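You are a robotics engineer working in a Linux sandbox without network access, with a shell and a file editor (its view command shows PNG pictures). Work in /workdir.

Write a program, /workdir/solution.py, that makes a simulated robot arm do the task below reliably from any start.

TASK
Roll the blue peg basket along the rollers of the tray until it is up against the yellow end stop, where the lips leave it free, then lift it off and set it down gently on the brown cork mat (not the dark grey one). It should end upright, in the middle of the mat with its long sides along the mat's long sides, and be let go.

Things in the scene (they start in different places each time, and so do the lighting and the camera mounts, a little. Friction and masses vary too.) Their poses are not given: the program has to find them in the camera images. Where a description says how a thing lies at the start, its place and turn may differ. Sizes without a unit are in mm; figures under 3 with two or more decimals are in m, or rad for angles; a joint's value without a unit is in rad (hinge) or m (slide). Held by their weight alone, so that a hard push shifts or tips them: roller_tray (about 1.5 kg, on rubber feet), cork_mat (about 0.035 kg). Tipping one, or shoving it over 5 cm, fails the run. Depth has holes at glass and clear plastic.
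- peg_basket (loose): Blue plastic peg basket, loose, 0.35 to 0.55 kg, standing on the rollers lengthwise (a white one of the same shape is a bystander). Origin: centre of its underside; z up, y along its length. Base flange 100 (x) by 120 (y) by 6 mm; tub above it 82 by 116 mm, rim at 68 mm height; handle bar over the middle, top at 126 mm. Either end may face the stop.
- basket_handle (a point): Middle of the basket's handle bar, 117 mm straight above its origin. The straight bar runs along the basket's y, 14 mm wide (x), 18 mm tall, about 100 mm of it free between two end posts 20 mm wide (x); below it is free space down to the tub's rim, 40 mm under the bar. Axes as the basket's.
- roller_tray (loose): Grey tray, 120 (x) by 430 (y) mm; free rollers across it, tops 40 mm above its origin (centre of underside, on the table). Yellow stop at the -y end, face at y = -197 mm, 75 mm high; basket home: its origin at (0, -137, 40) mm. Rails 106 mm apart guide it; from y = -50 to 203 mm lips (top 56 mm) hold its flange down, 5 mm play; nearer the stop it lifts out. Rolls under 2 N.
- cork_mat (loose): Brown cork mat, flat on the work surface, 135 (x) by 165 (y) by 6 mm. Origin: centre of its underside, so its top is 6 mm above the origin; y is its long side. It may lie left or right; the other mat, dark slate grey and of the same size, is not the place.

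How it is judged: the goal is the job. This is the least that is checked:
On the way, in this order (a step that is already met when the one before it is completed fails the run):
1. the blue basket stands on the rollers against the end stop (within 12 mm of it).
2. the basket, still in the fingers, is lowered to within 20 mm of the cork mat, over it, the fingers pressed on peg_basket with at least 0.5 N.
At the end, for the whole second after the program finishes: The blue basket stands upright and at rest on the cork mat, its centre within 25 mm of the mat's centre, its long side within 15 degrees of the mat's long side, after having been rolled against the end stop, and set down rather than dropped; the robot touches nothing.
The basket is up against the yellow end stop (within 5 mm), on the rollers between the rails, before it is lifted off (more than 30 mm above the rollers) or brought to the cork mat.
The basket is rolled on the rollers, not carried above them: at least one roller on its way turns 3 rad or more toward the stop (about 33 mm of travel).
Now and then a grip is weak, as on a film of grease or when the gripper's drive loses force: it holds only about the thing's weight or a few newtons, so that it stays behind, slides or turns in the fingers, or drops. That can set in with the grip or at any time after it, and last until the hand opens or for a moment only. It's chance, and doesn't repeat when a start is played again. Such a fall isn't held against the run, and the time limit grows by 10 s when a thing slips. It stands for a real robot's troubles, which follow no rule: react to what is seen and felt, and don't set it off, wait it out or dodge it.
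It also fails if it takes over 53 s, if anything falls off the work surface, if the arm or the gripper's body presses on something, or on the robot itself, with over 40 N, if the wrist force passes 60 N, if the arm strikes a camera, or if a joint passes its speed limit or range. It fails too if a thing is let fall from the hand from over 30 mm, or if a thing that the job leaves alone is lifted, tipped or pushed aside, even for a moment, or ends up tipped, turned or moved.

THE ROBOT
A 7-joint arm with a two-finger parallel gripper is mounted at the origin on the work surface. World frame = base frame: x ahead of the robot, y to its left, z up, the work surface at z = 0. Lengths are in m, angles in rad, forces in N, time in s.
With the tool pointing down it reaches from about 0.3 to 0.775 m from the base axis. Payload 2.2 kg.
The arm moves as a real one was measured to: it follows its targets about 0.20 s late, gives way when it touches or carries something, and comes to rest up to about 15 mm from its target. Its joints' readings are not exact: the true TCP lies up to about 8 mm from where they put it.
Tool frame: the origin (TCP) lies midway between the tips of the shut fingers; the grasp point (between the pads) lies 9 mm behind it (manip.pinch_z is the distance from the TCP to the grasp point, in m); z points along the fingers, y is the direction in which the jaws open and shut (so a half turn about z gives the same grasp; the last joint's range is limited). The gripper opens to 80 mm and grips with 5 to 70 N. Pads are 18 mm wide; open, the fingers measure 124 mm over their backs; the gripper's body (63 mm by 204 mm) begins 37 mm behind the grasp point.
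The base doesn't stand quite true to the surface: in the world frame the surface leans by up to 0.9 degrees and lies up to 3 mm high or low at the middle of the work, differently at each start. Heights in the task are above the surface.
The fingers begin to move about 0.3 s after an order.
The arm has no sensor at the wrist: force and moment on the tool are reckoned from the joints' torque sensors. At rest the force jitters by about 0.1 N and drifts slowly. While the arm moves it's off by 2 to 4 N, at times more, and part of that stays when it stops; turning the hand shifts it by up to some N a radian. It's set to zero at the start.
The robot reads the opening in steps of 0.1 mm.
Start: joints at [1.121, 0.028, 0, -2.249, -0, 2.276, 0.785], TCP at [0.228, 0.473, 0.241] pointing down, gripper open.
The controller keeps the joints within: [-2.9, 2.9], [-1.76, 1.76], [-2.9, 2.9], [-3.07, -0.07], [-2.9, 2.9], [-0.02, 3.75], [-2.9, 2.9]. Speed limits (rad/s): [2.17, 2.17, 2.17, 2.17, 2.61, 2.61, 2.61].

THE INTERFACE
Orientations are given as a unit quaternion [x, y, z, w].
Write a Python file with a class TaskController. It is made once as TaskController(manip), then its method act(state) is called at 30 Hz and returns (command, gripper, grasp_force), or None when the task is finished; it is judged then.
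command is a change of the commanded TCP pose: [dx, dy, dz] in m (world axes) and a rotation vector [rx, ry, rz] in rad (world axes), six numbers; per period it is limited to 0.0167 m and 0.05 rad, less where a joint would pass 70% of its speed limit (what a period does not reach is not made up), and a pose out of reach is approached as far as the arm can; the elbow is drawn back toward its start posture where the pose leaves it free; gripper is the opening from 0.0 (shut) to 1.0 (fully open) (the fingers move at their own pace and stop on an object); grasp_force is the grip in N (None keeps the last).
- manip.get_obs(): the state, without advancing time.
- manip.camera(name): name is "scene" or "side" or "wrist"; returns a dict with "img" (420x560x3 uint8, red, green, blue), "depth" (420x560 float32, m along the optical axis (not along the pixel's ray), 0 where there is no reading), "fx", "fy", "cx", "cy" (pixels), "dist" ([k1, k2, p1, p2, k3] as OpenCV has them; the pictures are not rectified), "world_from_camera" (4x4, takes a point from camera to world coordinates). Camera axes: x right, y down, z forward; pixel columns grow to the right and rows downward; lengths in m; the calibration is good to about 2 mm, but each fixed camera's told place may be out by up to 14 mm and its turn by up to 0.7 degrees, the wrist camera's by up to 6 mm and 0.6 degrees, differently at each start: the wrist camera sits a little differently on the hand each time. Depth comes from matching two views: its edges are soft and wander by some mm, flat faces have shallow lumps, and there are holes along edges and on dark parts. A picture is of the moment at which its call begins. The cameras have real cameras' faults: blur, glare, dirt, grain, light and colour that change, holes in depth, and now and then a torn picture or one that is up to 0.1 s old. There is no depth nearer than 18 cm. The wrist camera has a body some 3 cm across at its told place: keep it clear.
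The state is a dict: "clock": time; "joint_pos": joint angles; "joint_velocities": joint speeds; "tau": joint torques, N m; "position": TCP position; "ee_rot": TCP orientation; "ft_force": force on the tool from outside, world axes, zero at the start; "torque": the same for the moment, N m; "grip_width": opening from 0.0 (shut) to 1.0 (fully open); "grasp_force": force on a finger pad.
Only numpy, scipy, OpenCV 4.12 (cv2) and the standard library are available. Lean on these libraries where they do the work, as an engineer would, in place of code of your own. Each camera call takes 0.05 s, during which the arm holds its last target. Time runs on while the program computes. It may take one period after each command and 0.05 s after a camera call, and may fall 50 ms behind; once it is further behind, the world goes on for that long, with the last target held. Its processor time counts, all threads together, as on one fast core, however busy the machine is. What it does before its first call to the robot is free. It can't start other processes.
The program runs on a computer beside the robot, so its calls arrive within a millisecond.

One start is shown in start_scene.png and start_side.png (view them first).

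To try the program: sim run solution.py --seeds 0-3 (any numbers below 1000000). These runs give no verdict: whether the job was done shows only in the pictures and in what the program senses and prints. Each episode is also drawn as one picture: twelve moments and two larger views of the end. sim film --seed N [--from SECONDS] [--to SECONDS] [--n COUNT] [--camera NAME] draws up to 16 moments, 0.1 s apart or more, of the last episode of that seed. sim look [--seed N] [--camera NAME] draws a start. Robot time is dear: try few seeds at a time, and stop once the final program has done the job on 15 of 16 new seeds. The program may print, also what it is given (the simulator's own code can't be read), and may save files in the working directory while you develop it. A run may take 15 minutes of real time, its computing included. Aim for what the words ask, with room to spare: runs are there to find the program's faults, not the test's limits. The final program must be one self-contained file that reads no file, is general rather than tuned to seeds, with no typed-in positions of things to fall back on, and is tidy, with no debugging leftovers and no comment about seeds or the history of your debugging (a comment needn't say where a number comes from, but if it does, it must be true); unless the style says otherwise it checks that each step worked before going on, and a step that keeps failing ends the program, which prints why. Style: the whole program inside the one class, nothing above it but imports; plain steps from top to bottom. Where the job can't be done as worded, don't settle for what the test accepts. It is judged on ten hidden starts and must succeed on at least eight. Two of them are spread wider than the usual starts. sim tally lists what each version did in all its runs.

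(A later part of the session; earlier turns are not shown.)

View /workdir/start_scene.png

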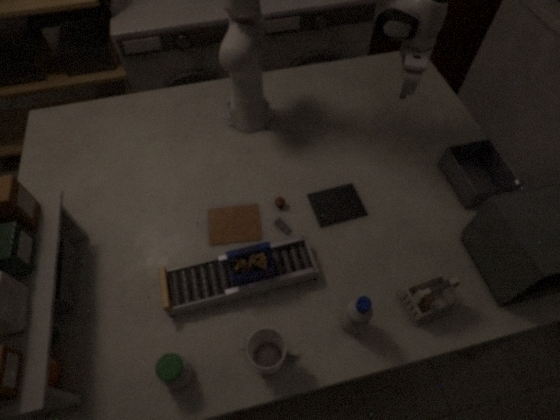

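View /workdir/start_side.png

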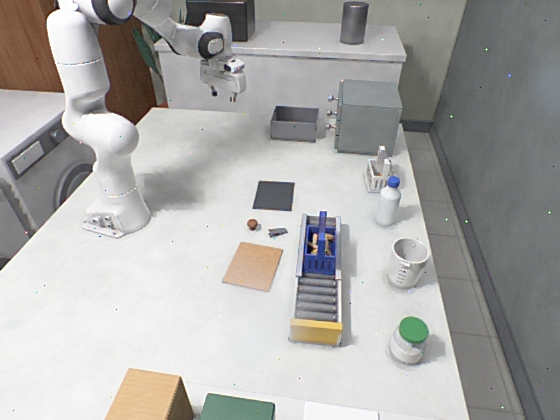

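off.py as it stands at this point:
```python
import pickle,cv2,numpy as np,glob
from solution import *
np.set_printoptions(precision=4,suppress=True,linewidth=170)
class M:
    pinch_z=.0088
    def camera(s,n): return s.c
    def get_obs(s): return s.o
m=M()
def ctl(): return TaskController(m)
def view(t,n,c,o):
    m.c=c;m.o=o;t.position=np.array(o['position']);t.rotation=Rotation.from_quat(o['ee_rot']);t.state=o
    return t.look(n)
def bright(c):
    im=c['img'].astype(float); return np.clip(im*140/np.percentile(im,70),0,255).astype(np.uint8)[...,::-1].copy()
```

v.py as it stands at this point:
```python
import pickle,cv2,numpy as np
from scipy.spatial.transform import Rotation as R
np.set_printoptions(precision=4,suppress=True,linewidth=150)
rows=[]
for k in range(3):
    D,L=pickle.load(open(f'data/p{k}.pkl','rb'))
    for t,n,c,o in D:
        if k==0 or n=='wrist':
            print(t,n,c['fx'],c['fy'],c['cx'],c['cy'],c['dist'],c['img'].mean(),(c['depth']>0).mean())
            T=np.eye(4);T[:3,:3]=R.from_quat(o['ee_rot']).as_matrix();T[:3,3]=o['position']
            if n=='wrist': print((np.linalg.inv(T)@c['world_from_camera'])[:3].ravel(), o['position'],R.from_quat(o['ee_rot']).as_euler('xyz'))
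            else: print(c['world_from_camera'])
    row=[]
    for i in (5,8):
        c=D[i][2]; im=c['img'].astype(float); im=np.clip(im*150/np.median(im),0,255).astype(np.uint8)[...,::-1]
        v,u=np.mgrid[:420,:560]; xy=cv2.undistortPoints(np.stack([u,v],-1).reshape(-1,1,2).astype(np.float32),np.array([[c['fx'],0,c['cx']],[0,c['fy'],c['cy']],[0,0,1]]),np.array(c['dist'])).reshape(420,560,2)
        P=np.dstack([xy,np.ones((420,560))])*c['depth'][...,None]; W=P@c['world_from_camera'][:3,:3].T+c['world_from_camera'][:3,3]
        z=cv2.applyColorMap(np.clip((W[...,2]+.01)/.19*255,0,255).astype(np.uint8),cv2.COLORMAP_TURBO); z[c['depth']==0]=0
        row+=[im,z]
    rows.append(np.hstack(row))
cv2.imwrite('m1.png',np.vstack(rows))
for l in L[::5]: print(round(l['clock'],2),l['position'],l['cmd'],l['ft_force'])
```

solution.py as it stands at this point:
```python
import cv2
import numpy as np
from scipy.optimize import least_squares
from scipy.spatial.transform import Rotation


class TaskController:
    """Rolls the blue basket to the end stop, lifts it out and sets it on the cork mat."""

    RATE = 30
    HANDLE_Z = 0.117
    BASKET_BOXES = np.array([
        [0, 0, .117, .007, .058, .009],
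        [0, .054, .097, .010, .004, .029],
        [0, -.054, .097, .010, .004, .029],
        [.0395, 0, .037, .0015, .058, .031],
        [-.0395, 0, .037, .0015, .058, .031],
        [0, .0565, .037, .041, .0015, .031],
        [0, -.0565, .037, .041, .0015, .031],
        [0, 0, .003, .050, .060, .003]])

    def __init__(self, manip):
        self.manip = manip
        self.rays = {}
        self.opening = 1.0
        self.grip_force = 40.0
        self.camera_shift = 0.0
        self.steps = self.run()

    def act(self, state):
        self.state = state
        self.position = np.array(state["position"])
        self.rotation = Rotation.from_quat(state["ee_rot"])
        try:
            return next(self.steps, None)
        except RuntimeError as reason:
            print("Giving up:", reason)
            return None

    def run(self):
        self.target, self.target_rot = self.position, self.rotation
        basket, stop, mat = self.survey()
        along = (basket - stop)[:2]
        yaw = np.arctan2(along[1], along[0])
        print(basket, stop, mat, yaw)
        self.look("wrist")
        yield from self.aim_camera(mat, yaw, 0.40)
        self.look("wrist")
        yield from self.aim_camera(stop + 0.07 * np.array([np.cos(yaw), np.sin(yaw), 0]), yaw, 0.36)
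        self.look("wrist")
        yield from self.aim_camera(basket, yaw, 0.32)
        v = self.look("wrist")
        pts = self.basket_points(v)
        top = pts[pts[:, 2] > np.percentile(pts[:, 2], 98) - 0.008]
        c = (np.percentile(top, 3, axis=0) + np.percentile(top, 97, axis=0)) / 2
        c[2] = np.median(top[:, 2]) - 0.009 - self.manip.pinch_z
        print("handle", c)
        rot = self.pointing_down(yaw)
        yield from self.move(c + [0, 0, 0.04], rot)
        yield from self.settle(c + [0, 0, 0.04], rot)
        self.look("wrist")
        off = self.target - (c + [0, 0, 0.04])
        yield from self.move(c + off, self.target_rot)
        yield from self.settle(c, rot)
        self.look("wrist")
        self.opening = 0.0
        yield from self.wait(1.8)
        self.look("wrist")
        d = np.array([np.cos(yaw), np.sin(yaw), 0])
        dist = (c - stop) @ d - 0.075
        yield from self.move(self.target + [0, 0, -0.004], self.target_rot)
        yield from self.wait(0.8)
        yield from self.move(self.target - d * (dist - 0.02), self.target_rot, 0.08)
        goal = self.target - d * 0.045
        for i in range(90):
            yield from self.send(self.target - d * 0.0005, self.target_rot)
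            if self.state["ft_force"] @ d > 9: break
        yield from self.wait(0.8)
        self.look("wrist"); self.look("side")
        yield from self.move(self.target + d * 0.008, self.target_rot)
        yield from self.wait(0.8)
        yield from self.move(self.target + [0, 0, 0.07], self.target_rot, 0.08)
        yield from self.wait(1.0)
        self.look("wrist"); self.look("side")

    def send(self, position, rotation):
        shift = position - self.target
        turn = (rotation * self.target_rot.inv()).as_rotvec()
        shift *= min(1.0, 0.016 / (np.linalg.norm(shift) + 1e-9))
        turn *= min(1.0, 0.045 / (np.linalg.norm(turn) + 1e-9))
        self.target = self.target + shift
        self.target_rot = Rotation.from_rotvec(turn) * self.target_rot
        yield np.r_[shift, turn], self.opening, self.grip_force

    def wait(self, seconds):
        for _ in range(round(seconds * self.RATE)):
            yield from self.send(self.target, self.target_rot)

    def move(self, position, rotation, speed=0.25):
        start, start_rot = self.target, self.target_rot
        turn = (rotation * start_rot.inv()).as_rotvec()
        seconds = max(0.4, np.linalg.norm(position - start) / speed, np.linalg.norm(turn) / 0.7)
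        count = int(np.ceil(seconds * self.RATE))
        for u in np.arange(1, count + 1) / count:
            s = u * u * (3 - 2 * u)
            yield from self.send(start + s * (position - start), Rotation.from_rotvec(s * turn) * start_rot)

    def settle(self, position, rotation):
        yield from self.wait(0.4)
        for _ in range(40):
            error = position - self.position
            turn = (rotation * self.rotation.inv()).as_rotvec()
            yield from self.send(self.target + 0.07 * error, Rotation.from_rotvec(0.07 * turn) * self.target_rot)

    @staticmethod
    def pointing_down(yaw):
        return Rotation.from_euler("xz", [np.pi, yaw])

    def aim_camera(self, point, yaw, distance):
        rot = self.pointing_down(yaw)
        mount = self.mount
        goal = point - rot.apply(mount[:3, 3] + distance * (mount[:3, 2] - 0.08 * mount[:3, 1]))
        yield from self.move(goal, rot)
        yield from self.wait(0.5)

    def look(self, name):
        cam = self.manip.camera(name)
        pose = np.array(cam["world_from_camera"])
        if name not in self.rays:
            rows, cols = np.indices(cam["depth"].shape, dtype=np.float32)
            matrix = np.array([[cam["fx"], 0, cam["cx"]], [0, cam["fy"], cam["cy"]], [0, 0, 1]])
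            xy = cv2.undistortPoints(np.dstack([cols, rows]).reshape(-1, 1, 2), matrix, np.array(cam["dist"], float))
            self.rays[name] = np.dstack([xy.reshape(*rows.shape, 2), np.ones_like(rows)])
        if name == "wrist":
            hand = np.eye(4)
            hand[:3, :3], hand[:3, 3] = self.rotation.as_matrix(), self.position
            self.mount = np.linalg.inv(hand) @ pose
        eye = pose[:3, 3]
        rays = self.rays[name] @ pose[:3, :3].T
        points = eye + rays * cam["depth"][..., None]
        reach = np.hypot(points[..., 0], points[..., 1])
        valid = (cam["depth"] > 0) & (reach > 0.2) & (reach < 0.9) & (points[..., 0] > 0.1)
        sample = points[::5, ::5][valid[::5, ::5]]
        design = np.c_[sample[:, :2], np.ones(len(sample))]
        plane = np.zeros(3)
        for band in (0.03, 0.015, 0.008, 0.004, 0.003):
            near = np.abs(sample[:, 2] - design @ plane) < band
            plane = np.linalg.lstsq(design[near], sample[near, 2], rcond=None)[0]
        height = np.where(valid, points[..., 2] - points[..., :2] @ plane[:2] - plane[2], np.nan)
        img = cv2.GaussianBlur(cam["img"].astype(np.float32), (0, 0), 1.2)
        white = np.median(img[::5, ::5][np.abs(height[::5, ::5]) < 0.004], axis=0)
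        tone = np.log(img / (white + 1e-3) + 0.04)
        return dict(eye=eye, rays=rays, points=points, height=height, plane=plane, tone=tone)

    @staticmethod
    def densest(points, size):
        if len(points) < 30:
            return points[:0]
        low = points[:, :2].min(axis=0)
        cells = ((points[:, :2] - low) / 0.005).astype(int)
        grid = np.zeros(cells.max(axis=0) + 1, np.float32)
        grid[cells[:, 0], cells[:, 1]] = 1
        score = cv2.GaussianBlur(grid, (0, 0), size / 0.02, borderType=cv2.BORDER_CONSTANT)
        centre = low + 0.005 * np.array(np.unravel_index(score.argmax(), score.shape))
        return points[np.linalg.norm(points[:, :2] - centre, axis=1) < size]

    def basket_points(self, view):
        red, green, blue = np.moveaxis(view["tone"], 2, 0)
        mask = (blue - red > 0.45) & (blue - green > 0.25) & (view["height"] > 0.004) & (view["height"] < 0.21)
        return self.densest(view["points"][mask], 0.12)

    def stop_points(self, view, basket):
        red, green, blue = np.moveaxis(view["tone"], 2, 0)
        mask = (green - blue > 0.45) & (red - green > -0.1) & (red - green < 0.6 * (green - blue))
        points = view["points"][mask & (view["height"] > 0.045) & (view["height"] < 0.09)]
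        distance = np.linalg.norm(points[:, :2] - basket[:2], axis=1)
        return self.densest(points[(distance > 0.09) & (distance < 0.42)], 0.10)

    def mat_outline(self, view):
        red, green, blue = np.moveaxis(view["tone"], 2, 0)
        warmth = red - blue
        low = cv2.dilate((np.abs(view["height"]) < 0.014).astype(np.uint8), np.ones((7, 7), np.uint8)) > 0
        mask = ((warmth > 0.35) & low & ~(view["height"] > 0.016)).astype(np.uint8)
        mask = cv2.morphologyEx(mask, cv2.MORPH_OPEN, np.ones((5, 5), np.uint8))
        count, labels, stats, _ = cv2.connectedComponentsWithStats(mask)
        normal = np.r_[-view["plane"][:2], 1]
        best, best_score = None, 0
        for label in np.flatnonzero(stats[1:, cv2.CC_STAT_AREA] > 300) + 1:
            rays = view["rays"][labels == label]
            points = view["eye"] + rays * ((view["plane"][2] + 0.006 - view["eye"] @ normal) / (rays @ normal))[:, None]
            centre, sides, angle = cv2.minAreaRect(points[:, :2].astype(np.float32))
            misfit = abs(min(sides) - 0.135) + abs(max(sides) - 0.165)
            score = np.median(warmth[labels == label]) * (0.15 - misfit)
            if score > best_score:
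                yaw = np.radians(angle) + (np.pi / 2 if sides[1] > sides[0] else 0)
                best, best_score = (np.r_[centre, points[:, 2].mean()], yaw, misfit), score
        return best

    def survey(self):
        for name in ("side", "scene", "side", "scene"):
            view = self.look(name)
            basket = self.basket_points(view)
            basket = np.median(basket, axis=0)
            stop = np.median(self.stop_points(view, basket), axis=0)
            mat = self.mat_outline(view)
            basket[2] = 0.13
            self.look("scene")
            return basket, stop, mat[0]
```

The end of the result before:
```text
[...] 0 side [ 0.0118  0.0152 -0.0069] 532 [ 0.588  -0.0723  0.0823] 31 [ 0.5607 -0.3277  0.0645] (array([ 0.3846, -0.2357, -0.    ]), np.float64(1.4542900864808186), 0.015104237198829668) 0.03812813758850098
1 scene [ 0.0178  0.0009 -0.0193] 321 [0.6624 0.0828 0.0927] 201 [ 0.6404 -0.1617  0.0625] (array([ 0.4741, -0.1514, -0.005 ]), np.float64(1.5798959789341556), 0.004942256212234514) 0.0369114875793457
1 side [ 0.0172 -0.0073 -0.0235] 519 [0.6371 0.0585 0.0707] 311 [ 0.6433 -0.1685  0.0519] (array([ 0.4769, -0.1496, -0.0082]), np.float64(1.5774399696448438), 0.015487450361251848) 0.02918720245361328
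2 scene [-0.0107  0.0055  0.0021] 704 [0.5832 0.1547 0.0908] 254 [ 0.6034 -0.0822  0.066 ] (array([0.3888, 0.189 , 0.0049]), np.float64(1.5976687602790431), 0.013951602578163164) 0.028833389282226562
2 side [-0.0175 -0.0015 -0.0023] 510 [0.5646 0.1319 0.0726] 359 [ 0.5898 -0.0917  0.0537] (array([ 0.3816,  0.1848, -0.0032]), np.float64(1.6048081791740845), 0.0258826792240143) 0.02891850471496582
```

```bash
cd /workdir; python3 -c "
from off import *
for k in range(3):
    D,L=pickle.load(open(f'data/p{k}.pkl','rb')); t=ctl()
    for tag,n,c,o in D[:2]+D[8:9]:
        v=view(t,n,c,o); s=[[ 0.5595,-0.3116],[ 0.6404,-0.1617],[ 0.6034,-0.0822]][k]
        mk=(np.linalg.norm(v['points'][...,:2]-s,axis=2)<.05)&(v['height']>.06)
        T=v['tone'][mk]
        if len(T):print(k,n,len(T),np.percentile(T[:,0]-T[:,1],[10,50,90]),np.percentile(T[:,1]-T[:,2],[10,50,90]),np.median(c['img'][mk],0))
"
sed -e 's/^        pts = self.basket_points(v)/        return\n&/' -e 's/basket = np.median(basket, axis=0)/basket = np.median(basket[basket[:,2]>np.percentile(basket[:,2],97)-.02], axis=0)/' -e 's/(green - blue > 0.45) & (red - green > -0.1) & (red - green < 0.6 \* (green - blue))/(green - blue > 0.35) \& (red-green>-0.1)/' solution.py | cat - wrap.txt > dev.py; sim run dev.py --seeds 4-7
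```

```text
0 scene 175 [0.1915 0.2337 0.3301] [0.4708 0.5822 0.8006] [53. 36. 18.]
0 side 330 [0.1396 0.1832 0.219 ] [0.2741 0.404  0.4476] [182.5 153.  103. ]
0 wrist 2085 [0.1822 0.2423 0.2522] [0.4083 0.637  0.6866] [134. 103.  45.]
1 scene 160 [0.1707 0.1816 0.2051] [0.5018 0.5598 0.609 ] [77.5 53.  26. ]
1 side 293 [0.1651 0.2055 0.2393] [0.3465 0.4788 0.5399] [160. 119.  62.]
1 wrist 2892 [0.2518 0.28   0.3032] [0.6756 0.8893 0.9742] [89. 66. 22.]
2 scene 186 [0.11   0.1303 0.1508] [0.5558 0.7297 0.8688] [38.5 31.5 13. ]
2 side 245 [0.1026 0.1154 0.123 ] [0.3758 0.5345 0.5754] [191. 172.  96.]
2 wrist 3068 [0.1471 0.1652 0.3072] [1.3663 1.8063 1.9723] [44. 36.  4.]
seed 4: ran (6.5 s)
  peaks (forces smoothed over 0.04 s; joint_speed as a share of its limit): {'wrist_N': 2.47, 'joint_speed': 0.43}
  printed:
    [0.6651 0.0906 0.13  ] [ 0.639  -0.1401  0.0637] [0.4175 0.1285 0.0078] 1.4579937360201858
    log data/r219678_152.pkl
seed 5: ran (7.63 s)
  peaks (forces smoothed over 0.04 s; joint_speed as a share of its limit): {'wrist_N': 2.46, 'joint_speed': 0.39}
  printed:
    [0.5302 0.1412 0.13  ] [ 0.5231 -0.0817  0.0648] [ 0.4734 -0.2544  0.007 ] 1.5393048939565184
    log data/r219679_448.pkl
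seed 6: ran (7.3 s)
  peaks (forces smoothed over 0.04 s; joint_speed as a share of its limit): {'wrist_N': 2.27, 'joint_speed': 0.54}
  printed:
    [ 0.6455 -0.0658  0.13  ] [ 0.6347 -0.3407  0.0689] [ 0.4485 -0.0568  0.0064] 1.5315712821953278
    log data/r219679_575.pkl
seed 7: ran (7.13 s)
  peaks (forces smoothed over 0.04 s; joint_speed as a share of its limit): {'wrist_N': 3.56, 'joint_speed': 0.52}
  printed:
    [0.8747 0.0542 0.13  ] [ 0.6389 -0.1644  0.0648] [0.4118 0.1932 0.0088] 0.7477341845515857
    log data/r219679_123.pkl
seed 4 drawn, picture: /workdir/pics/film_7_4.png
seed 5 drawn, picture: /workdir/pics/film_7_5.png
seed 6 drawn, picture: /workdir/pics/film_7_6.png
seed 7 drawn, picture: /workdir/pics/film_7_7.png
4 run
```

```bash
cd /workdir; cat > v.py <<'E'
from off import *
import sys
rows=[]
for f in sorted(glob.glob('data/r*')):
    D,L=pickle.load(open(f,'rb')); t=ctl(); row=[]
    for i in (0,3,4,5):
        n,c,o=D[i]; v=view(t,n,c,o); im=bright(c)
        r,g,b=np.moveaxis(v['tone'],2,0)
        if i in(0,5):
            im[(b-r>.45)&(b-g>.25)&(v['height']>0.004)]=(255,255,0)
        if i==0:
            hh=v['height']; mk=(np.linalg.norm(v['points'][...,:2]-np.median(t.basket_points(v),0)[:2],axis=2)<.06)&(hh>.13); print(np.percentile((b-r)[mk],[10,50,90]),np.percentile((b-g)[mk],[10,50,90]))
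        if i==3: print(t.mat_outline(v),v['plane'])
        row.append(im)
    rows.append(np.hstack(row))
cv2.imwrite('m1.png',np.vstack(rows))
E
python3 v.py
```

View /workdir/m1.png

```text
[0.501  0.8589 0.9493] [0.4165 0.5863 0.6727]
(array([0.4378, 0.1341, 0.0121]), np.float64(1.5864537738500966), 0.006349387764930742) [ 0.01   -0.0063  0.0026]
[-0.0399  0.1992  0.6327] [-0.045   0.194   0.4771]
(array([0.4299, 0.1914, 0.016 ]), np.float64(1.5294944267132937), 0.005545812845230119) [ 0.0241  0.0077 -0.0019]
[0.1826 0.6026 0.7635] [0.2019 0.4194 0.5698]
(array([ 0.4875, -0.2535,  0.005 ]), np.float64(1.5063817837188775), 0.0021961003541946245) [ 0.0151 -0.003  -0.0091]
[0.4228 0.6605 0.9749] [0.3431 0.5129 0.6567]
(array([ 0.4532, -0.0699,  0.0208]), np.float64(1.6962629307217358), 0.007581713795661943) [ 0.0053 -0.0091  0.0118]
```

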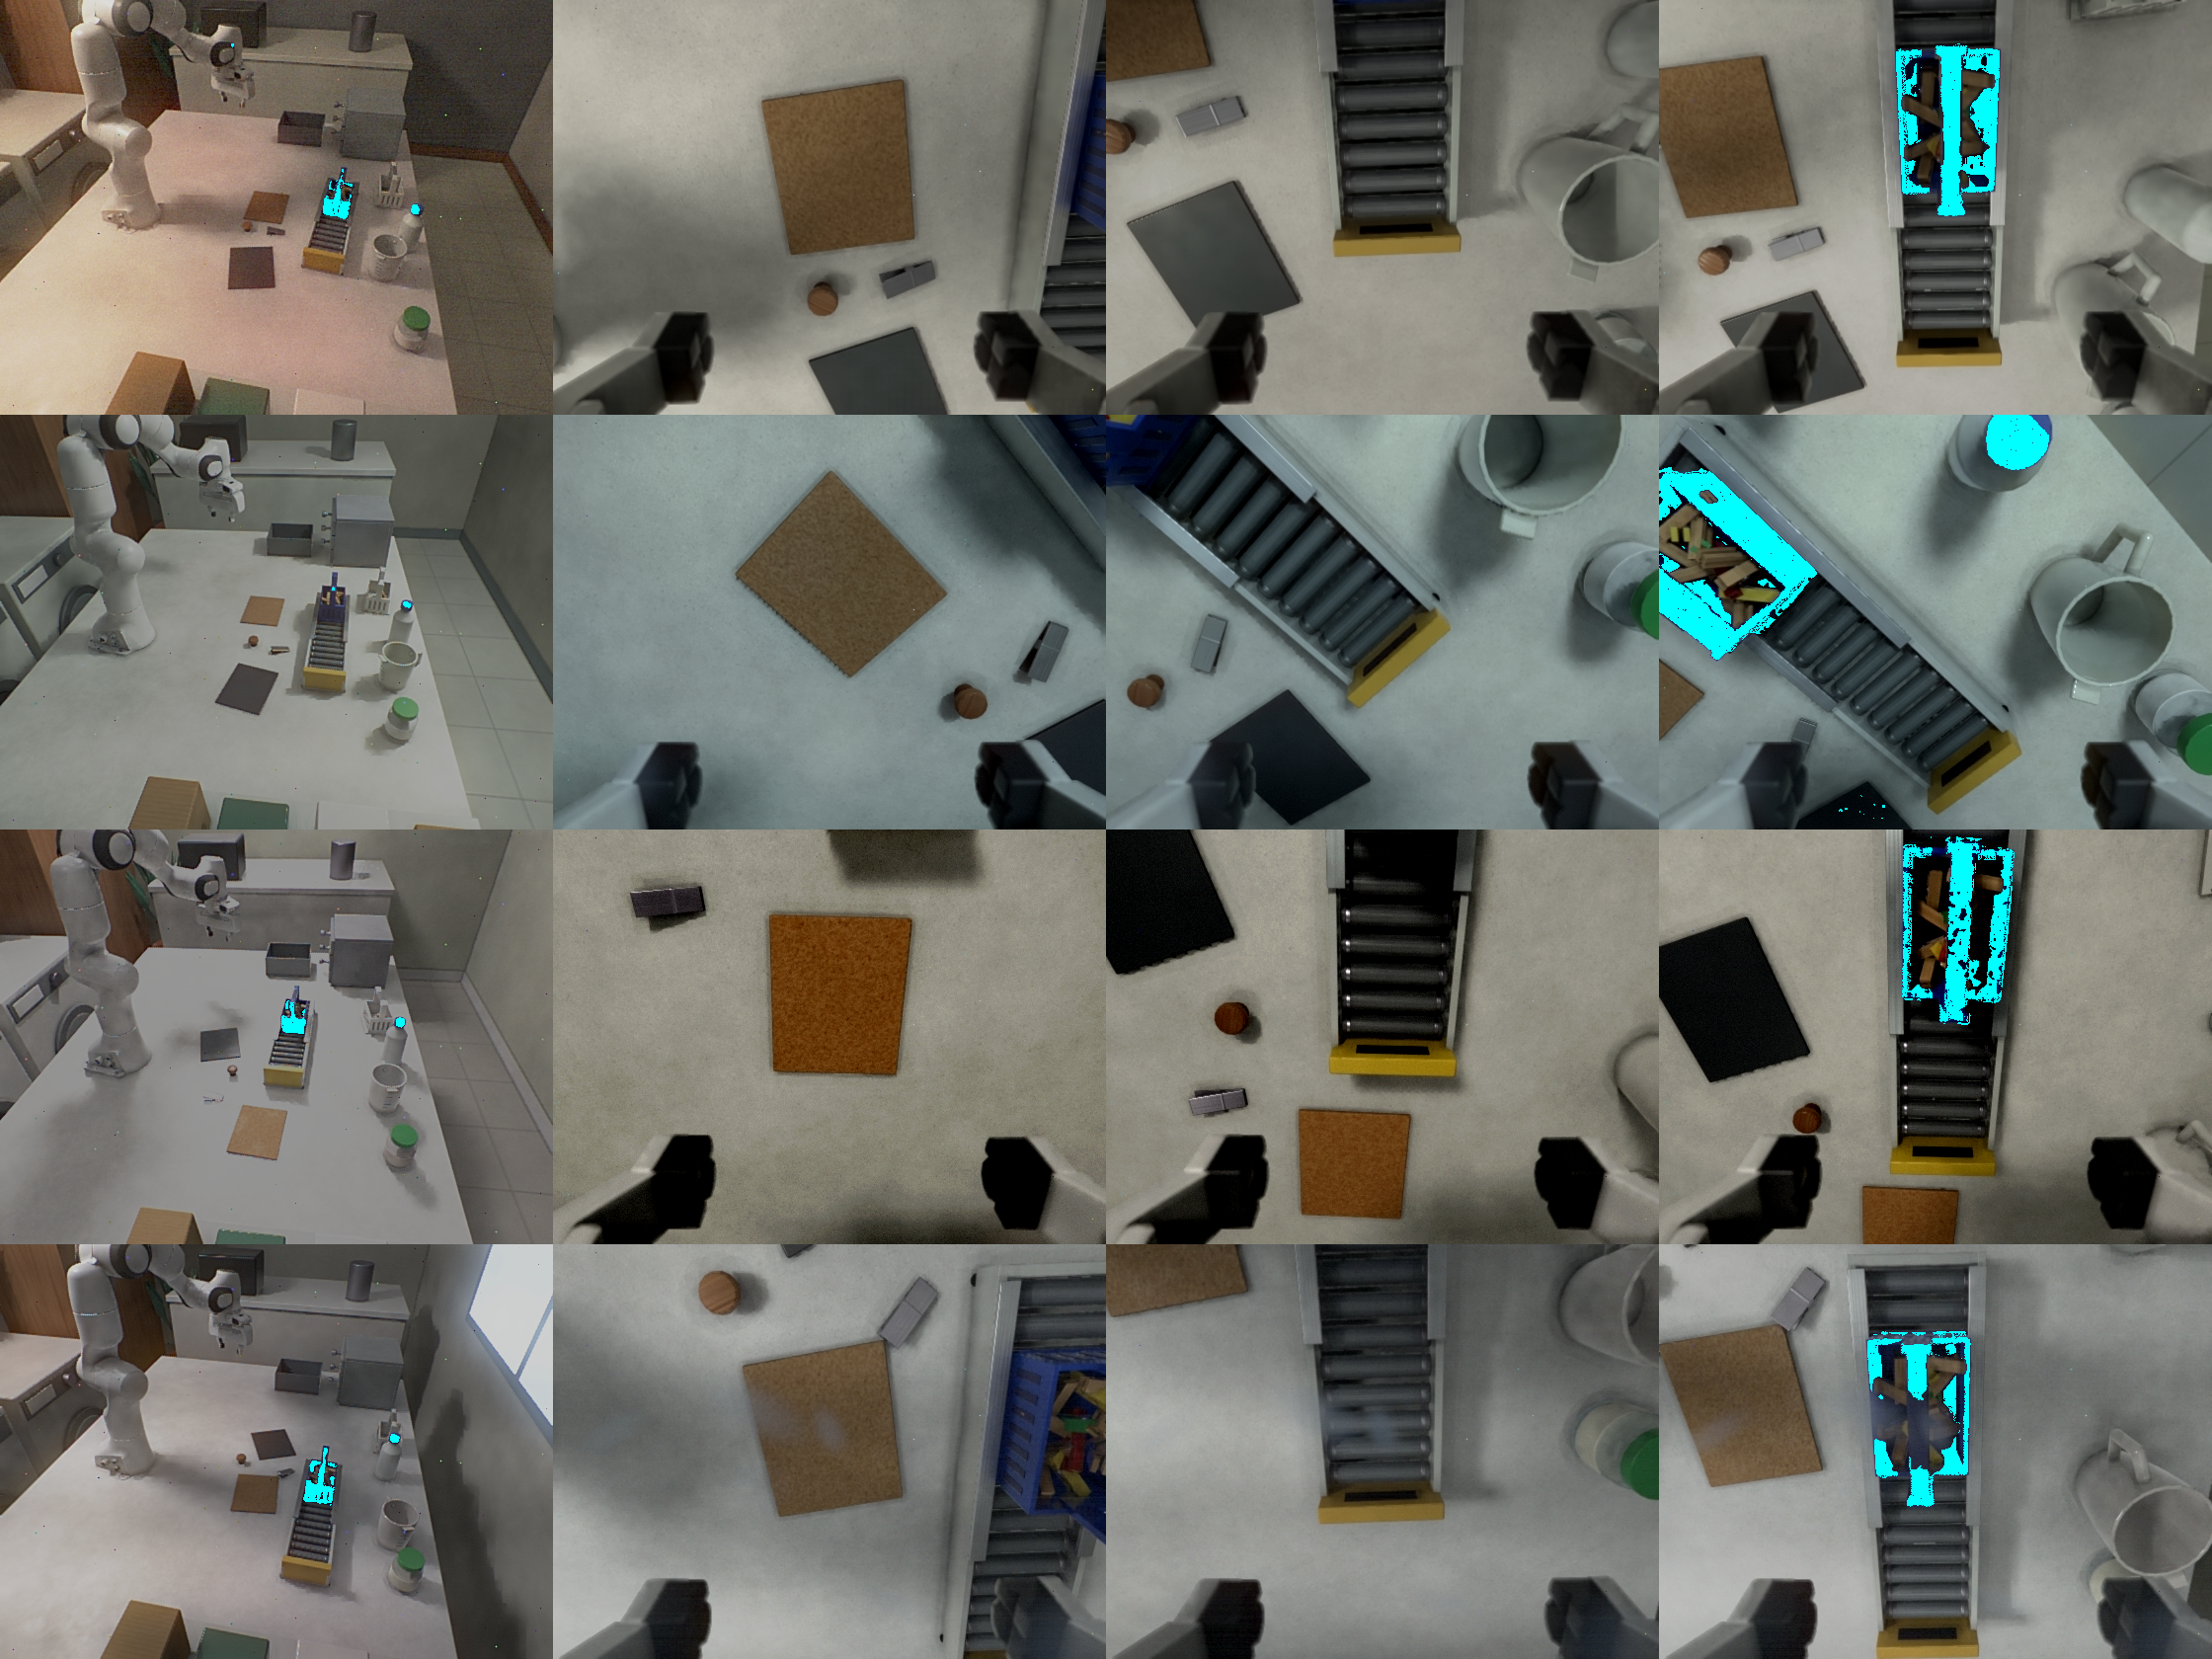

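```bash
cd /workdir; cat > v.py <<'E'
from off import *
fs=sorted(glob.glob('data/r*')); rows=[]
def plot(a,b,c,rng):
    im=np.zeros((500,700,3),np.uint8)
    for g in range(-200,400,10):
        cv2.line(im,(0,480-int(g*2.7)),(700,480-int(g*2.7)),(50,50,50)); x=int((g-rng[0])*700/(rng[1]-rng[0])); cv2.line(im,(x,0),(x,500),(50,50,50) if g%50 else (110,110,110))
    x=((a*1000-rng[0])*700/(rng[1]-rng[0])).astype(int); y=480-(b*2700).astype(int); k=(x>=0)&(x<700)&(y>=0)&(y<500); im[y[k],x[k]]=c[k]; return im
for f in (fs[0],fs[3]):
    D,L=pickle.load(open(f,'rb')); t=ctl()
    v=view(t,*D[4]); r,g,b=np.moveaxis(v['tone'],2,0)
    s=v['points'][(g-b>.4)&(v['height']>.071)&(v['height']<.08)][:,:2]; s=s[np.linalg.norm(s-np.median(s,0),axis=1)<.07]
    c,sd,an=cv2.minAreaRect(s.astype(np.float32)); print(sd); an=np.radians(an)+(np.pi/2 if sd[0]>sd[1] else 0); d=np.array([np.cos(an),np.sin(an)]); d*=np.sign(d[1]); e=np.array([d[1],-d[0]])
    row=[]
    for i in (4,5):
        v=view(t,*D[i]); ok=~np.isnan(v['height']); P=v['points'][ok][:,:2]-c; h=v['height'][ok]; col=np.clip(bright(D[i][1])[ok]*1.5+50,0,255)
        X,Y=P@e,P@d
        k=(Y>.02)&(Y<.13) if i==4 else Y>.16
        row.append(plot(X[k],h[k],col[k],(-100,100)))
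        k=abs(X)<.03
        row.append(plot(Y[k],h[k],col[k],(-30,170) if i==4 else (160,400)))
    rows+=[np.hstack(row[:2]),np.hstack(row[2:])]
cv2.imwrite('m1.png',np.vstack(rows))
E
python3 v.py
```

View /workdir/m1.png

```text
(0.018844803795218468, 0.1158219575881958)
(0.018794508650898933, 0.11528877168893814)
```

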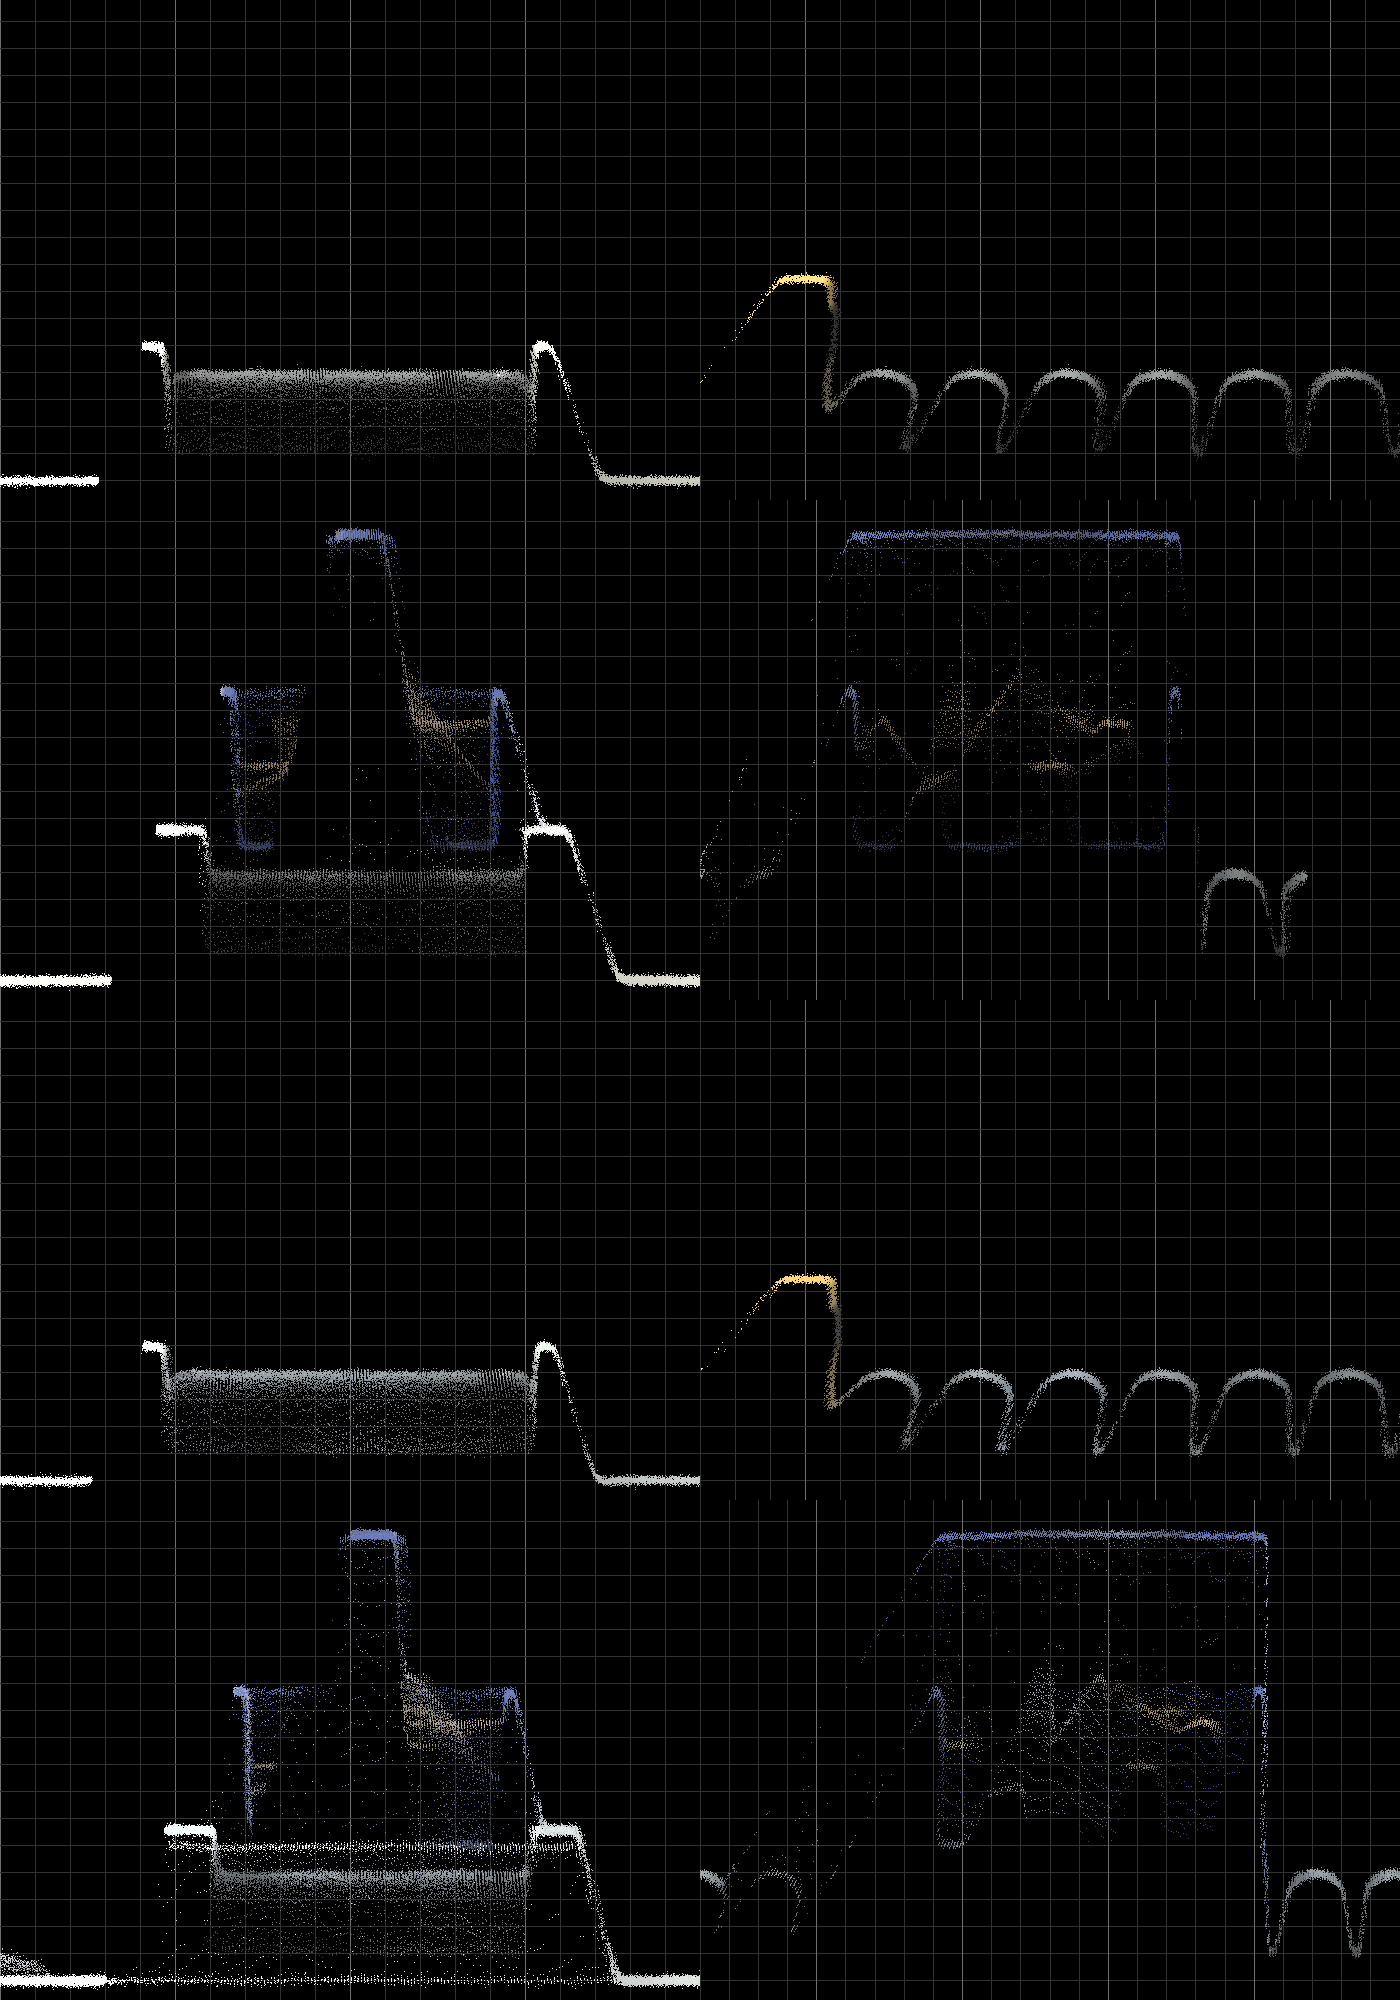

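```bash
cd /workdir; cat > edit1.py <<'E'
s=open('solution.py').read()
i=s.index('    def look(self')
s=s[:i]+'''    # ---------------------------------------------------------------- seeing

    def look(self, name):
        """Takes a picture: world points, their heights above the table, white-balanced log colours."""
        cam = self.manip.camera(name)
        depth = cam["depth"]
        pose = np.array(cam["world_from_camera"])
        if name not in self.rays:
            rows, cols = np.indices(depth.shape, dtype=np.float32)
            matrix = np.array([[cam["fx"], 0, cam["cx"]], [0, cam["fy"], cam["cy"]], [0, 0, 1]])
            flat = cv2.undistortPoints(np.dstack([cols, rows]).reshape(-1, 1, 2), matrix, np.array(cam["dist"], float))
            self.rays[name] = np.dstack([flat.reshape(*depth.shape, 2), np.ones_like(rows)])
        eye = pose[:3, 3]
        if name == "wrist":
            eye = eye + self.camera_shift * pose[:3, 0]
        rays = self.rays[name] @ pose[:3, :3].T
        points = eye + rays * depth[..., None]
        reach = np.hypot(points[..., 0], points[..., 1])
        valid = (depth > 0) & (reach > 0.15) & (reach < 1.0) & (points[..., 0] > 0)

        sample = points[::5, ::5][valid[::5, ::5]]
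        design = np.c_[sample[:, :2], np.ones(len(sample))]
        plane = np.zeros(3)
        for band in (0.03, 0.015, 0.008, 0.004, 0.003):
            near = np.abs(sample[:, 2] - design @ plane) < band
            if near.sum() < 200:
                return None
            plane = np.linalg.lstsq(design[near], sample[near, 2], rcond=None)[0]
        height = np.where(valid, points[..., 2] - points[..., :2] @ plane[:2] - plane[2], np.nan)

        img = cv2.GaussianBlur(cam["img"].astype(np.float32), (0, 0), 1.2)
        white = np.median(img[::5, ::5][np.abs(height[::5, ::5]) < 0.004], axis=0)
        red, green, blue = cv2.split(np.log(img / (white + 1e-3) + 0.04))
        smear = cv2.morphologyEx(depth, cv2.MORPH_GRADIENT, np.ones((2, 2), np.uint8)) > 0.015 * depth
        return dict(eye=eye, rays=rays, points=points, plane=plane, height=height, sharp=valid & ~smear,
                    red=red, green=green, blue=blue)

    def spot_tray(self, view):
        """Slides and turns a plan of the tray over a fixed camera's view; returns its rough pose."""
        cell, corner, shape = 0.01, np.array([0.0, -1.0]), (101, 201)

        def plan(mask):
            grid = np.zeros(shape, np.float32)
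            grid[tuple(np.round((view["points"][mask][:, :2] - corner) / cell).astype(int).T)] = 1
            return grid

        height = view["height"]
        yellowish = (view["green"] - view["blue"] > 0.25) & (view["red"] > view["green"] - 0.05)
        table = plan(height < 0.012)
        deck = plan((height > 0.025) & (height < 0.065))
        yellow = plan(yellowish & (height > 0.045) & (height < 0.085))
        i, j = np.mgrid[-26:27, -26:27] * cell
        best, best_score = None, 150
        for yaw in np.radians(np.arange(0, 360, 4)):
            x, y = np.abs(i * np.cos(yaw) + j * np.sin(yaw)), j * np.cos(yaw) - i * np.sin(yaw)
            inside = (x < 0.06) & (np.abs(y) < 0.215)
            margin = (x < 0.09) & (np.abs(y) < 0.245) & ~inside
            stop = (x < 0.06) & (np.abs(y + 0.207) < 0.02)
            score = (cv2.filter2D(deck - table, -1, inside - 0.5 * margin, borderType=cv2.BORDER_CONSTANT)
                     + cv2.filter2D(yellow, -1, 4.0 * stop, borderType=cv2.BORDER_CONSTANT))
            if score.max() > best_score:
                best_score = score.max()
                centre = corner + cell * np.array(np.unravel_index(score.argmax(), shape))
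                best = self.on_table(view, centre), Rotation.from_euler("z", yaw)
        self.dbg = best_score
        return best

    def spot_basket(self, view, tray):
        """Rough origin of the basket: the tall thing between the tray's rails."""
        local = self.to_local(tray, view["points"][(view["height"] > 0.095) & (view["height"] < 0.18)])
        local = local[(np.abs(local[:, 0]) < 0.06) & (np.abs(local[:, 1]) < 0.22)]
        if len(local) < 40:
            return None
        return self.to_world(tray, [0, np.percentile(local[:, 1], [4, 96]).mean(), self.ROLLER_TOP])

    def spot_mat(self, view, tolerance):
        """Pose of the top of the cork mat: the brownest flat patch of about the right size."""
        warmth = view["red"] - view["blue"]
        flat = cv2.dilate((np.abs(view["height"]) < 0.014).astype(np.uint8), np.ones((7, 7), np.uint8)) > 0
        flat &= ~(view["height"] > 0.016)
        normal = np.r_[-view["plane"][:2], 1]
        best, best_score = None, 0
        for threshold in (0.2, 0.3, 0.45, 0.7):
            mask = ((warmth > threshold) & flat).astype(np.uint8)
            mask = cv2.morphologyEx(mask, cv2.MORPH_OPEN, np.ones((5, 5), np.uint8))
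            _, labels, stats, _ = cv2.connectedComponentsWithStats(mask)
            for label in np.flatnonzero(stats[1:, cv2.CC_STAT_AREA] > 300) + 1:
                patch = labels == label
                rays = view["rays"][patch]
                ranges = (view["plane"][2] + self.MAT_TOP - view["eye"] @ normal) / (rays @ normal)
                points = view["eye"] + rays * ranges[:, None]
                centre, sides, angle = cv2.minAreaRect(points[:, :2].astype(np.float32))
                misfit = np.abs(np.sort(sides) - self.MAT_SIZE).sum()
                brown = np.median(warmth[patch])
                score = (brown - 0.3) * (2 * tolerance - misfit)
                if misfit < tolerance and score > best_score:
                    yaw = np.radians(angle) + (np.pi / 2 if sides[0] > sides[1] else 0)
                    best_score = score
                    best = self.on_table(view, centre) + [0, 0, self.MAT_TOP], Rotation.from_euler("z", yaw)
                    self.dbg = (threshold, misfit, brown)
        return best

    def fit_tray(self, views, guess):
        """Fits the rails, lips and stop to wrist views; returns the tray's pose."""
        clouds = []
        for view in views:
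            mask = view["sharp"] & (view["height"] > 0.045) & (view["height"] < 0.08)
            clouds.append(np.c_[view["points"][mask][:, :2], view["height"][mask]])
        points = np.vstack(clouds)
        pose = np.r_[guess[0][:2], 0], guess[1]
        for band, softness in ((0.04, 0.008), (0.008, 0.002)):
            near = points[self.distance(self.TRAY_BOXES, self.to_local(pose, points)) < band]
            if len(near) < 300:
                return None
            pose = self.fit(self.TRAY_BOXES, near, pose, [0, 1, 5], softness)
        self.dbg = self.support(self.TRAY_EDGES, pose, points)
        return pose if self.support(self.TRAY_EDGES, pose, points) > 0.6 else None

    def fit_basket(self, view, near, tray):
        """Fits the basket's shape to what stands around `near`, the tray left out; returns its pose."""
        mask = view["sharp"] & (view["height"] > 0.012) & (view["height"] < 0.2)
        mask &= np.linalg.norm(view["points"][..., :2] - near[:2], axis=2) < 0.17
        points, height = view["points"][mask], view["height"][mask]
        blueness = (view["blue"] - np.maximum(view["red"], view["green"]))[mask]
        local = self.to_local(tray, points)
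        keep = (np.abs(local[:, 0]) > 0.075) | (np.abs(local[:, 1]) > 0.23) | (height > 0.08)
        points, blueness = points[keep], blueness[keep]
        blue = points[blueness > 0.15]
        if len(blue) < 200:
            return None
        middle = np.median(blue, axis=0)
        blue = blue[np.linalg.norm(blue - middle, axis=1) < 0.11]
        if len(blue) < 200:
            return None
        top = np.percentile(blue[:, 2], 98)
        bar = blue[blue[:, 2] > top - 0.025]
        axis = np.linalg.svd(bar[:, :2] - bar[:, :2].mean(axis=0), full_matrices=False)[2][0]
        level = Rotation.from_euler("z", np.arctan2(-axis[0], axis[1]))
        bar_top = np.r_[np.percentile(bar[:, :2], [3, 97], axis=0).mean(axis=0), np.median(bar[:, 2])]
        best, best_support = None, 0.55
        for tilt in ([0, 0], [0, .45], [0, -.45], [.35, 0], [-.35, 0], [0, .8], [0, -.8]):
            rotation = level * Rotation.from_rotvec([*tilt, 0])
            pose = bar_top - rotation.apply([0, 0, self.BASKET_TOP]), rotation
            for softness in (0.006, 0.0015):
                pose = self.fit(self.BASKET_BOXES, blue, pose, range(6), softness)
            support = self.support(self.BASKET_EDGES, pose, points)
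            if support > best_support:
                best, best_support = pose, support
            if support > 0.8:
                break
        self.dbg = best_support
        return best

    def fit(self, boxes, points, pose, free, softness):
        """Robust fit of a shape made of boxes; `free` picks among x, y, z and the turns about them."""
        points = points[::len(points) // 900 + 1]
        pivot = points.mean(axis=0)

        def moved(values):
            change = np.zeros(6)
            change[list(free)] = values
            turn = Rotation.from_rotvec(change[3:] * 10)
            return pivot + turn.apply(pose[0] - pivot) + change[:3], turn * pose[1]

        result = least_squares(lambda values: self.distance(boxes, self.to_local(moved(values), points)),
                               np.zeros(len(free)), loss="cauchy", f_scale=softness, x_scale=0.01, max_nfev=25,
                               ftol=1e-4)
        return moved(result.x)

    @staticmethod
    def distance(boxes, points):
        """Signed distance of points from the nearest of the boxes."""
        beyond = np.abs(points[:, None] - boxes[:, :3]) - boxes[:, 3:]
        return (np.linalg.norm(np.maximum(beyond, 0), axis=2) + np.minimum(beyond.max(axis=2), 0)).min(axis=1)

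    def support(self, edges, pose, points):
        """Share of a shape's top edges along which points were seen."""
        marks = np.vstack([np.linspace(a, b, 20) for a, b in edges])
        return np.mean(cKDTree(points).query(self.to_world(pose, marks))[0] < 0.005)

    @staticmethod
    def on_table(view, xy):
        return np.r_[xy[0], xy[1], view["plane"] @ [xy[0], xy[1], 1]]

    @staticmethod
    def to_local(pose, points):
        return (points - pose[0]) @ pose[1].as_matrix()

    @staticmethod
    def to_world(pose, points):
        return pose[0] + pose[1].apply(points)
'''
a=s.index('    HANDLE_Z'); b=s.index('    def __init__')
s=s[:a]+'''    HANDLE_Z = 0.117
    BASKET_TOP = 0.126
    ROLLER_TOP = 0.040
    HOME_Y = -0.137
    MAT_TOP = 0.006
    MAT_SIZE = (0.135, 0.165)
    # Shapes as boxes (centre, half sizes) and as the top edges that a view from above must show.
    BASKET_BOXES = np.array([
        [0, 0, .117, .007, .057, .009],
        [0, .054, .097, .010, .003, .029], [0, -.054, .097, .010, .003, .029],
        [.039, 0, .037, .002, .058, .031], [-.039, 0, .037, .002, .058, .031],
        [0, .056, .037, .041, .002, .031], [0, -.056, .037, .041, .002, .031],
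        [0, 0, .003, .050, .060, .003], [0, 0, .005, .041, .058, .005]])
    BASKET_EDGES = [([0, -.055, .126], [0, .055, .126]),
                    ([.039, -.055, .068], [.039, .055, .068]), ([-.039, -.055, .068], [-.039, .055, .068])]
    TRAY_BOXES = np.array([
        [0, -.207, .0375, .060, .008, .0375],
        [.0565, 0, .025, .0035, .215, .025], [-.0565, 0, .025, .0035, .215, .025],
        [.0525, .0765, .0535, .0075, .1265, .0025], [-.0525, .0765, .0535, .0075, .1265, .0025]])
    TRAY_EDGES = [([-.055, -.207, .075], [.055, -.207, .075]),
                  ([.056, -.19, .05], [.056, -.06, .05]), ([-.056, -.19, .05], [-.056, -.06, .05])]

'''+s[b:]
s=s.replace('from scipy.spatial.transform','from scipy.spatial import cKDTree\nfrom scipy.spatial.transform')
open('solution.py','w').write(s)
E
python3 edit1.py; cat > t1.py <<'E'
from off import *
import time
P=lambda p: None if p is None else (p[0],np.degrees(p[1].as_euler('xyz')).round(1))
for f in sorted(glob.glob('data/*.pkl')):
    D,L=pickle.load(open(f,'rb')); t=ctl(); print(f)
    if '/p' in f: D=[d[1:] for d in D]
    for d in D[:2]:
        v=view(t,*d); t0=time.time(); tr=t.spot_tray(v); print(' ',d[0],P(tr),t.dbg,round(time.time()-t0,2),t.spot_basket(v,tr),P(t.spot_mat(v,.07)),np.array(t.dbg))
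    if '/p' in f: continue
    b=t.spot_basket(v,tr)
    print('  mat',P(t.spot_mat(view(t,*D[3]),.02)),t.dbg)
    vs=[view(t,*d) for d in D[4:6]]
    for vv in (vs[:1],vs):
        t0=time.time(); T=t.fit_tray(vv,tr); print('  tray',P(T),t.dbg,time.time()-t0)
    t0=time.time(); B=t.fit_basket(vs[1],b,T); print('  basket',P(B),t.dbg,time.time()-t0, B and t.to_local(T,t.to_world(B,[0,0,.117])))
E
OMP_NUM_THREADS=1 python3 t1.py
```

```text
data/p0.pkl
  scene (array([ 0.56  , -0.11  , -0.0116]), array([ 0.,  0., -8.])) 594.0 0.2 [ 0.5734 -0.0146  0.0284] (array([ 0.3645, -0.227 , -0.0087]), array([  0. ,   0. , 173.8])) [0.3   0.003 0.88 ]
  side (array([ 0.58  , -0.11  , -0.0019]), array([ 0.,  0., -4.])) 597.5 0.2 [ 0.5867 -0.0143  0.0381] (array([ 0.3843, -0.2347, -0.0001]), array([  0. ,   0. , 173.8])) [0.2    0.0027 0.4681]
data/p1.pkl
  scene (array([ 0.63  ,  0.05  , -0.0082]), array([0., 0., 4.])) 575.0 0.2 [0.6258 0.1105 0.0318] (array([ 0.4736, -0.1511, -0.005 ]), array([0. , 0. , 0.2])) [0.3    0.004  0.6606]
  side (array([ 0.64  ,  0.05  , -0.0128]), array([0., 0., 4.])) 564.5 0.2 [0.6355 0.1139 0.0272] (array([ 0.4772, -0.1493, -0.0082]), array([0. , 0. , 0.4])) [0.2    0.0016 0.4481]
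data/p2.pkl
  scene (array([ 0.57  ,  0.13  , -0.0032]), array([0., 0., 4.])) 572.5 0.2 [0.5661 0.1861 0.0368] (array([0.3878, 0.1882, 0.005 ]), array([0. , 0. , 1.8])) [0.2    0.0019 0.6441]
  side (array([ 0.57  ,  0.12  , -0.0125]), array([0., 0., 4.])) 573.5 0.19 [0.5652 0.1888 0.0275] (array([ 0.3819,  0.1846, -0.0034]), array([0. , 0. , 0.5])) [0.2    0.0023 0.4716]
data/r219678_152.pkl
  side (array([ 0.66  ,  0.08  , -0.0022]), array([ 0.,  0., -4.])) 593.0 0.2 [0.6635 0.1298 0.0378] (array([0.4173, 0.1287, 0.0078]), array([0. , 0. , 0.3])) [0.3    0.0104 0.4552]
  scene (array([0.65  , 0.08  , 0.0095]), array([ 0.,  0., -4.])) 567.0 0.2 [0.6539 0.1351 0.0495] (array([0.4183, 0.1314, 0.019 ]), array([0., 0., 0.])) [0.45   0.0069 1.057 ]
  mat (array([0.4376, 0.1338, 0.0121]), array([0. , 0. , 0.9])) (0.2, np.float64(0.0020314633846283126), np.float32(0.6144197))
  tray (array([0.6738, 0.0719, 0.    ]), array([ 0. ,  0. , -4.7])) 1.0 0.045308589935302734
  tray (array([0.6756, 0.0723, 0.    ]), array([ 0. ,  0. , -4.8])) 1.0 0.05646038055419922
  basket (array([0.6827, 0.1315, 0.0441]), array([  0.7,   0.4, 175.3])) 1.0 0.05224108695983887 [0.0012 0.0611 0.1611]
data/r219679_123.pkl
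  side (array([0.65  , 0.05  , 0.0024]), array([ 0.,  0., -4.])) 659.0 0.2 [0.6579 0.1623 0.0424] (array([0.4117, 0.194 , 0.0089]), array([  0. ,   0. , 176.4])) [0.2    0.0043 0.4445]
  scene (array([0.64  , 0.05  , 0.0061]), array([ 0.,  0., -4.])) 567.5 0.2 [0.6478 0.1612 0.0461] (array([0.4141, 0.1981, 0.0145]), array([  0.,   0., 176.])) [0.45   0.0021 1.1222]
  mat (array([0.4299, 0.1913, 0.0159]), array([  0. ,   0. , 177.6])) (0.2, np.float64(0.0010079771280288863), np.float32(0.58265316))
  tray (array([0.663, 0.035, 0.   ]), array([ 0. ,  0. , -2.5])) 1.0 0.045018911361694336
  tray (array([0.6658, 0.0346, 0.    ]), array([ 0. ,  0. , -2.7])) 1.0 0.05956459045410156
  basket None 0.55 0.45491790771484375 None
data/r219679_448.pkl
  side (array([0.53  , 0.13  , 0.0086]), array([ 0.,  0., -4.])) 461.0 0.19 [0.5345 0.195  0.0486] (array([ 0.4734, -0.2537,  0.0071]), array([  0. ,   0. , 175.7])) [0.2    0.0046 0.4368]
  scene (array([0.53  , 0.13  , 0.0016]), array([ 0.,  0., -4.])) 567.5 0.19 [0.534  0.187  0.0416] (array([ 0.4792, -0.2575,  0.0048]), array([  0. ,   0. , 175.9])) [0.3    0.0034 0.8601]
  mat (array([ 0.4876, -0.2534,  0.005 ]), array([  0. ,   0. , 176.3])) (0.45, np.float64(0.0007372510433197033), np.float32(1.8970009))
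  tray (array([0.5483, 0.1349, 0.    ]), array([ 0. ,  0. , -2.3])) 1.0 0.03197431564331055
  tray (array([0.55  , 0.1357, 0.    ]), array([ 0. ,  0. , -2.5])) 1.0 0.04427647590637207
  basket (array([0.554 , 0.1967, 0.0448]), array([ -0.5,   1.3, 177. ])) 1.0 0.10245871543884277 [-0.0013  0.0602  0.1617]
data/r219679_575.pkl
  side (array([ 0.64  , -0.12  , -0.0003]), array([ 0.,  0., -4.])) 617.0 0.19 [ 0.6456 -0.0402  0.0397] (array([ 0.4486, -0.0562,  0.0063]), array([0. , 0. , 5.8])) [0.2    0.003  0.4574]
  scene (array([ 0.64 , -0.14 ,  0.005]), array([ 0.,  0., -4.])) 583.5 0.2 [ 0.6464 -0.0479  0.045 ] (array([ 0.451 , -0.0662,  0.0124]), array([0. , 0. , 6.9])) [0.2    0.0039 0.5547]
  mat (array([ 0.453 , -0.0702,  0.0208]), array([0. , 0. , 7.2])) (0.2, np.float64(0.0026555091142654585), np.float32(0.53966635))
  tray (array([ 0.6397, -0.1459,  0.    ]), array([ 0. ,  0. , -0.6])) 1.0 0.0324091911315918
  tray (array([ 0.6428, -0.1449, -0.    ]), array([ 0. ,  0. , -1.2])) 1.0 0.05948972702026367
  basket (array([ 0.6477, -0.0575,  0.0525]), array([  0.7,   0.3, 178.6])) 1.0 0.05487942695617676 [0.0026 0.0888 0.1695]
```

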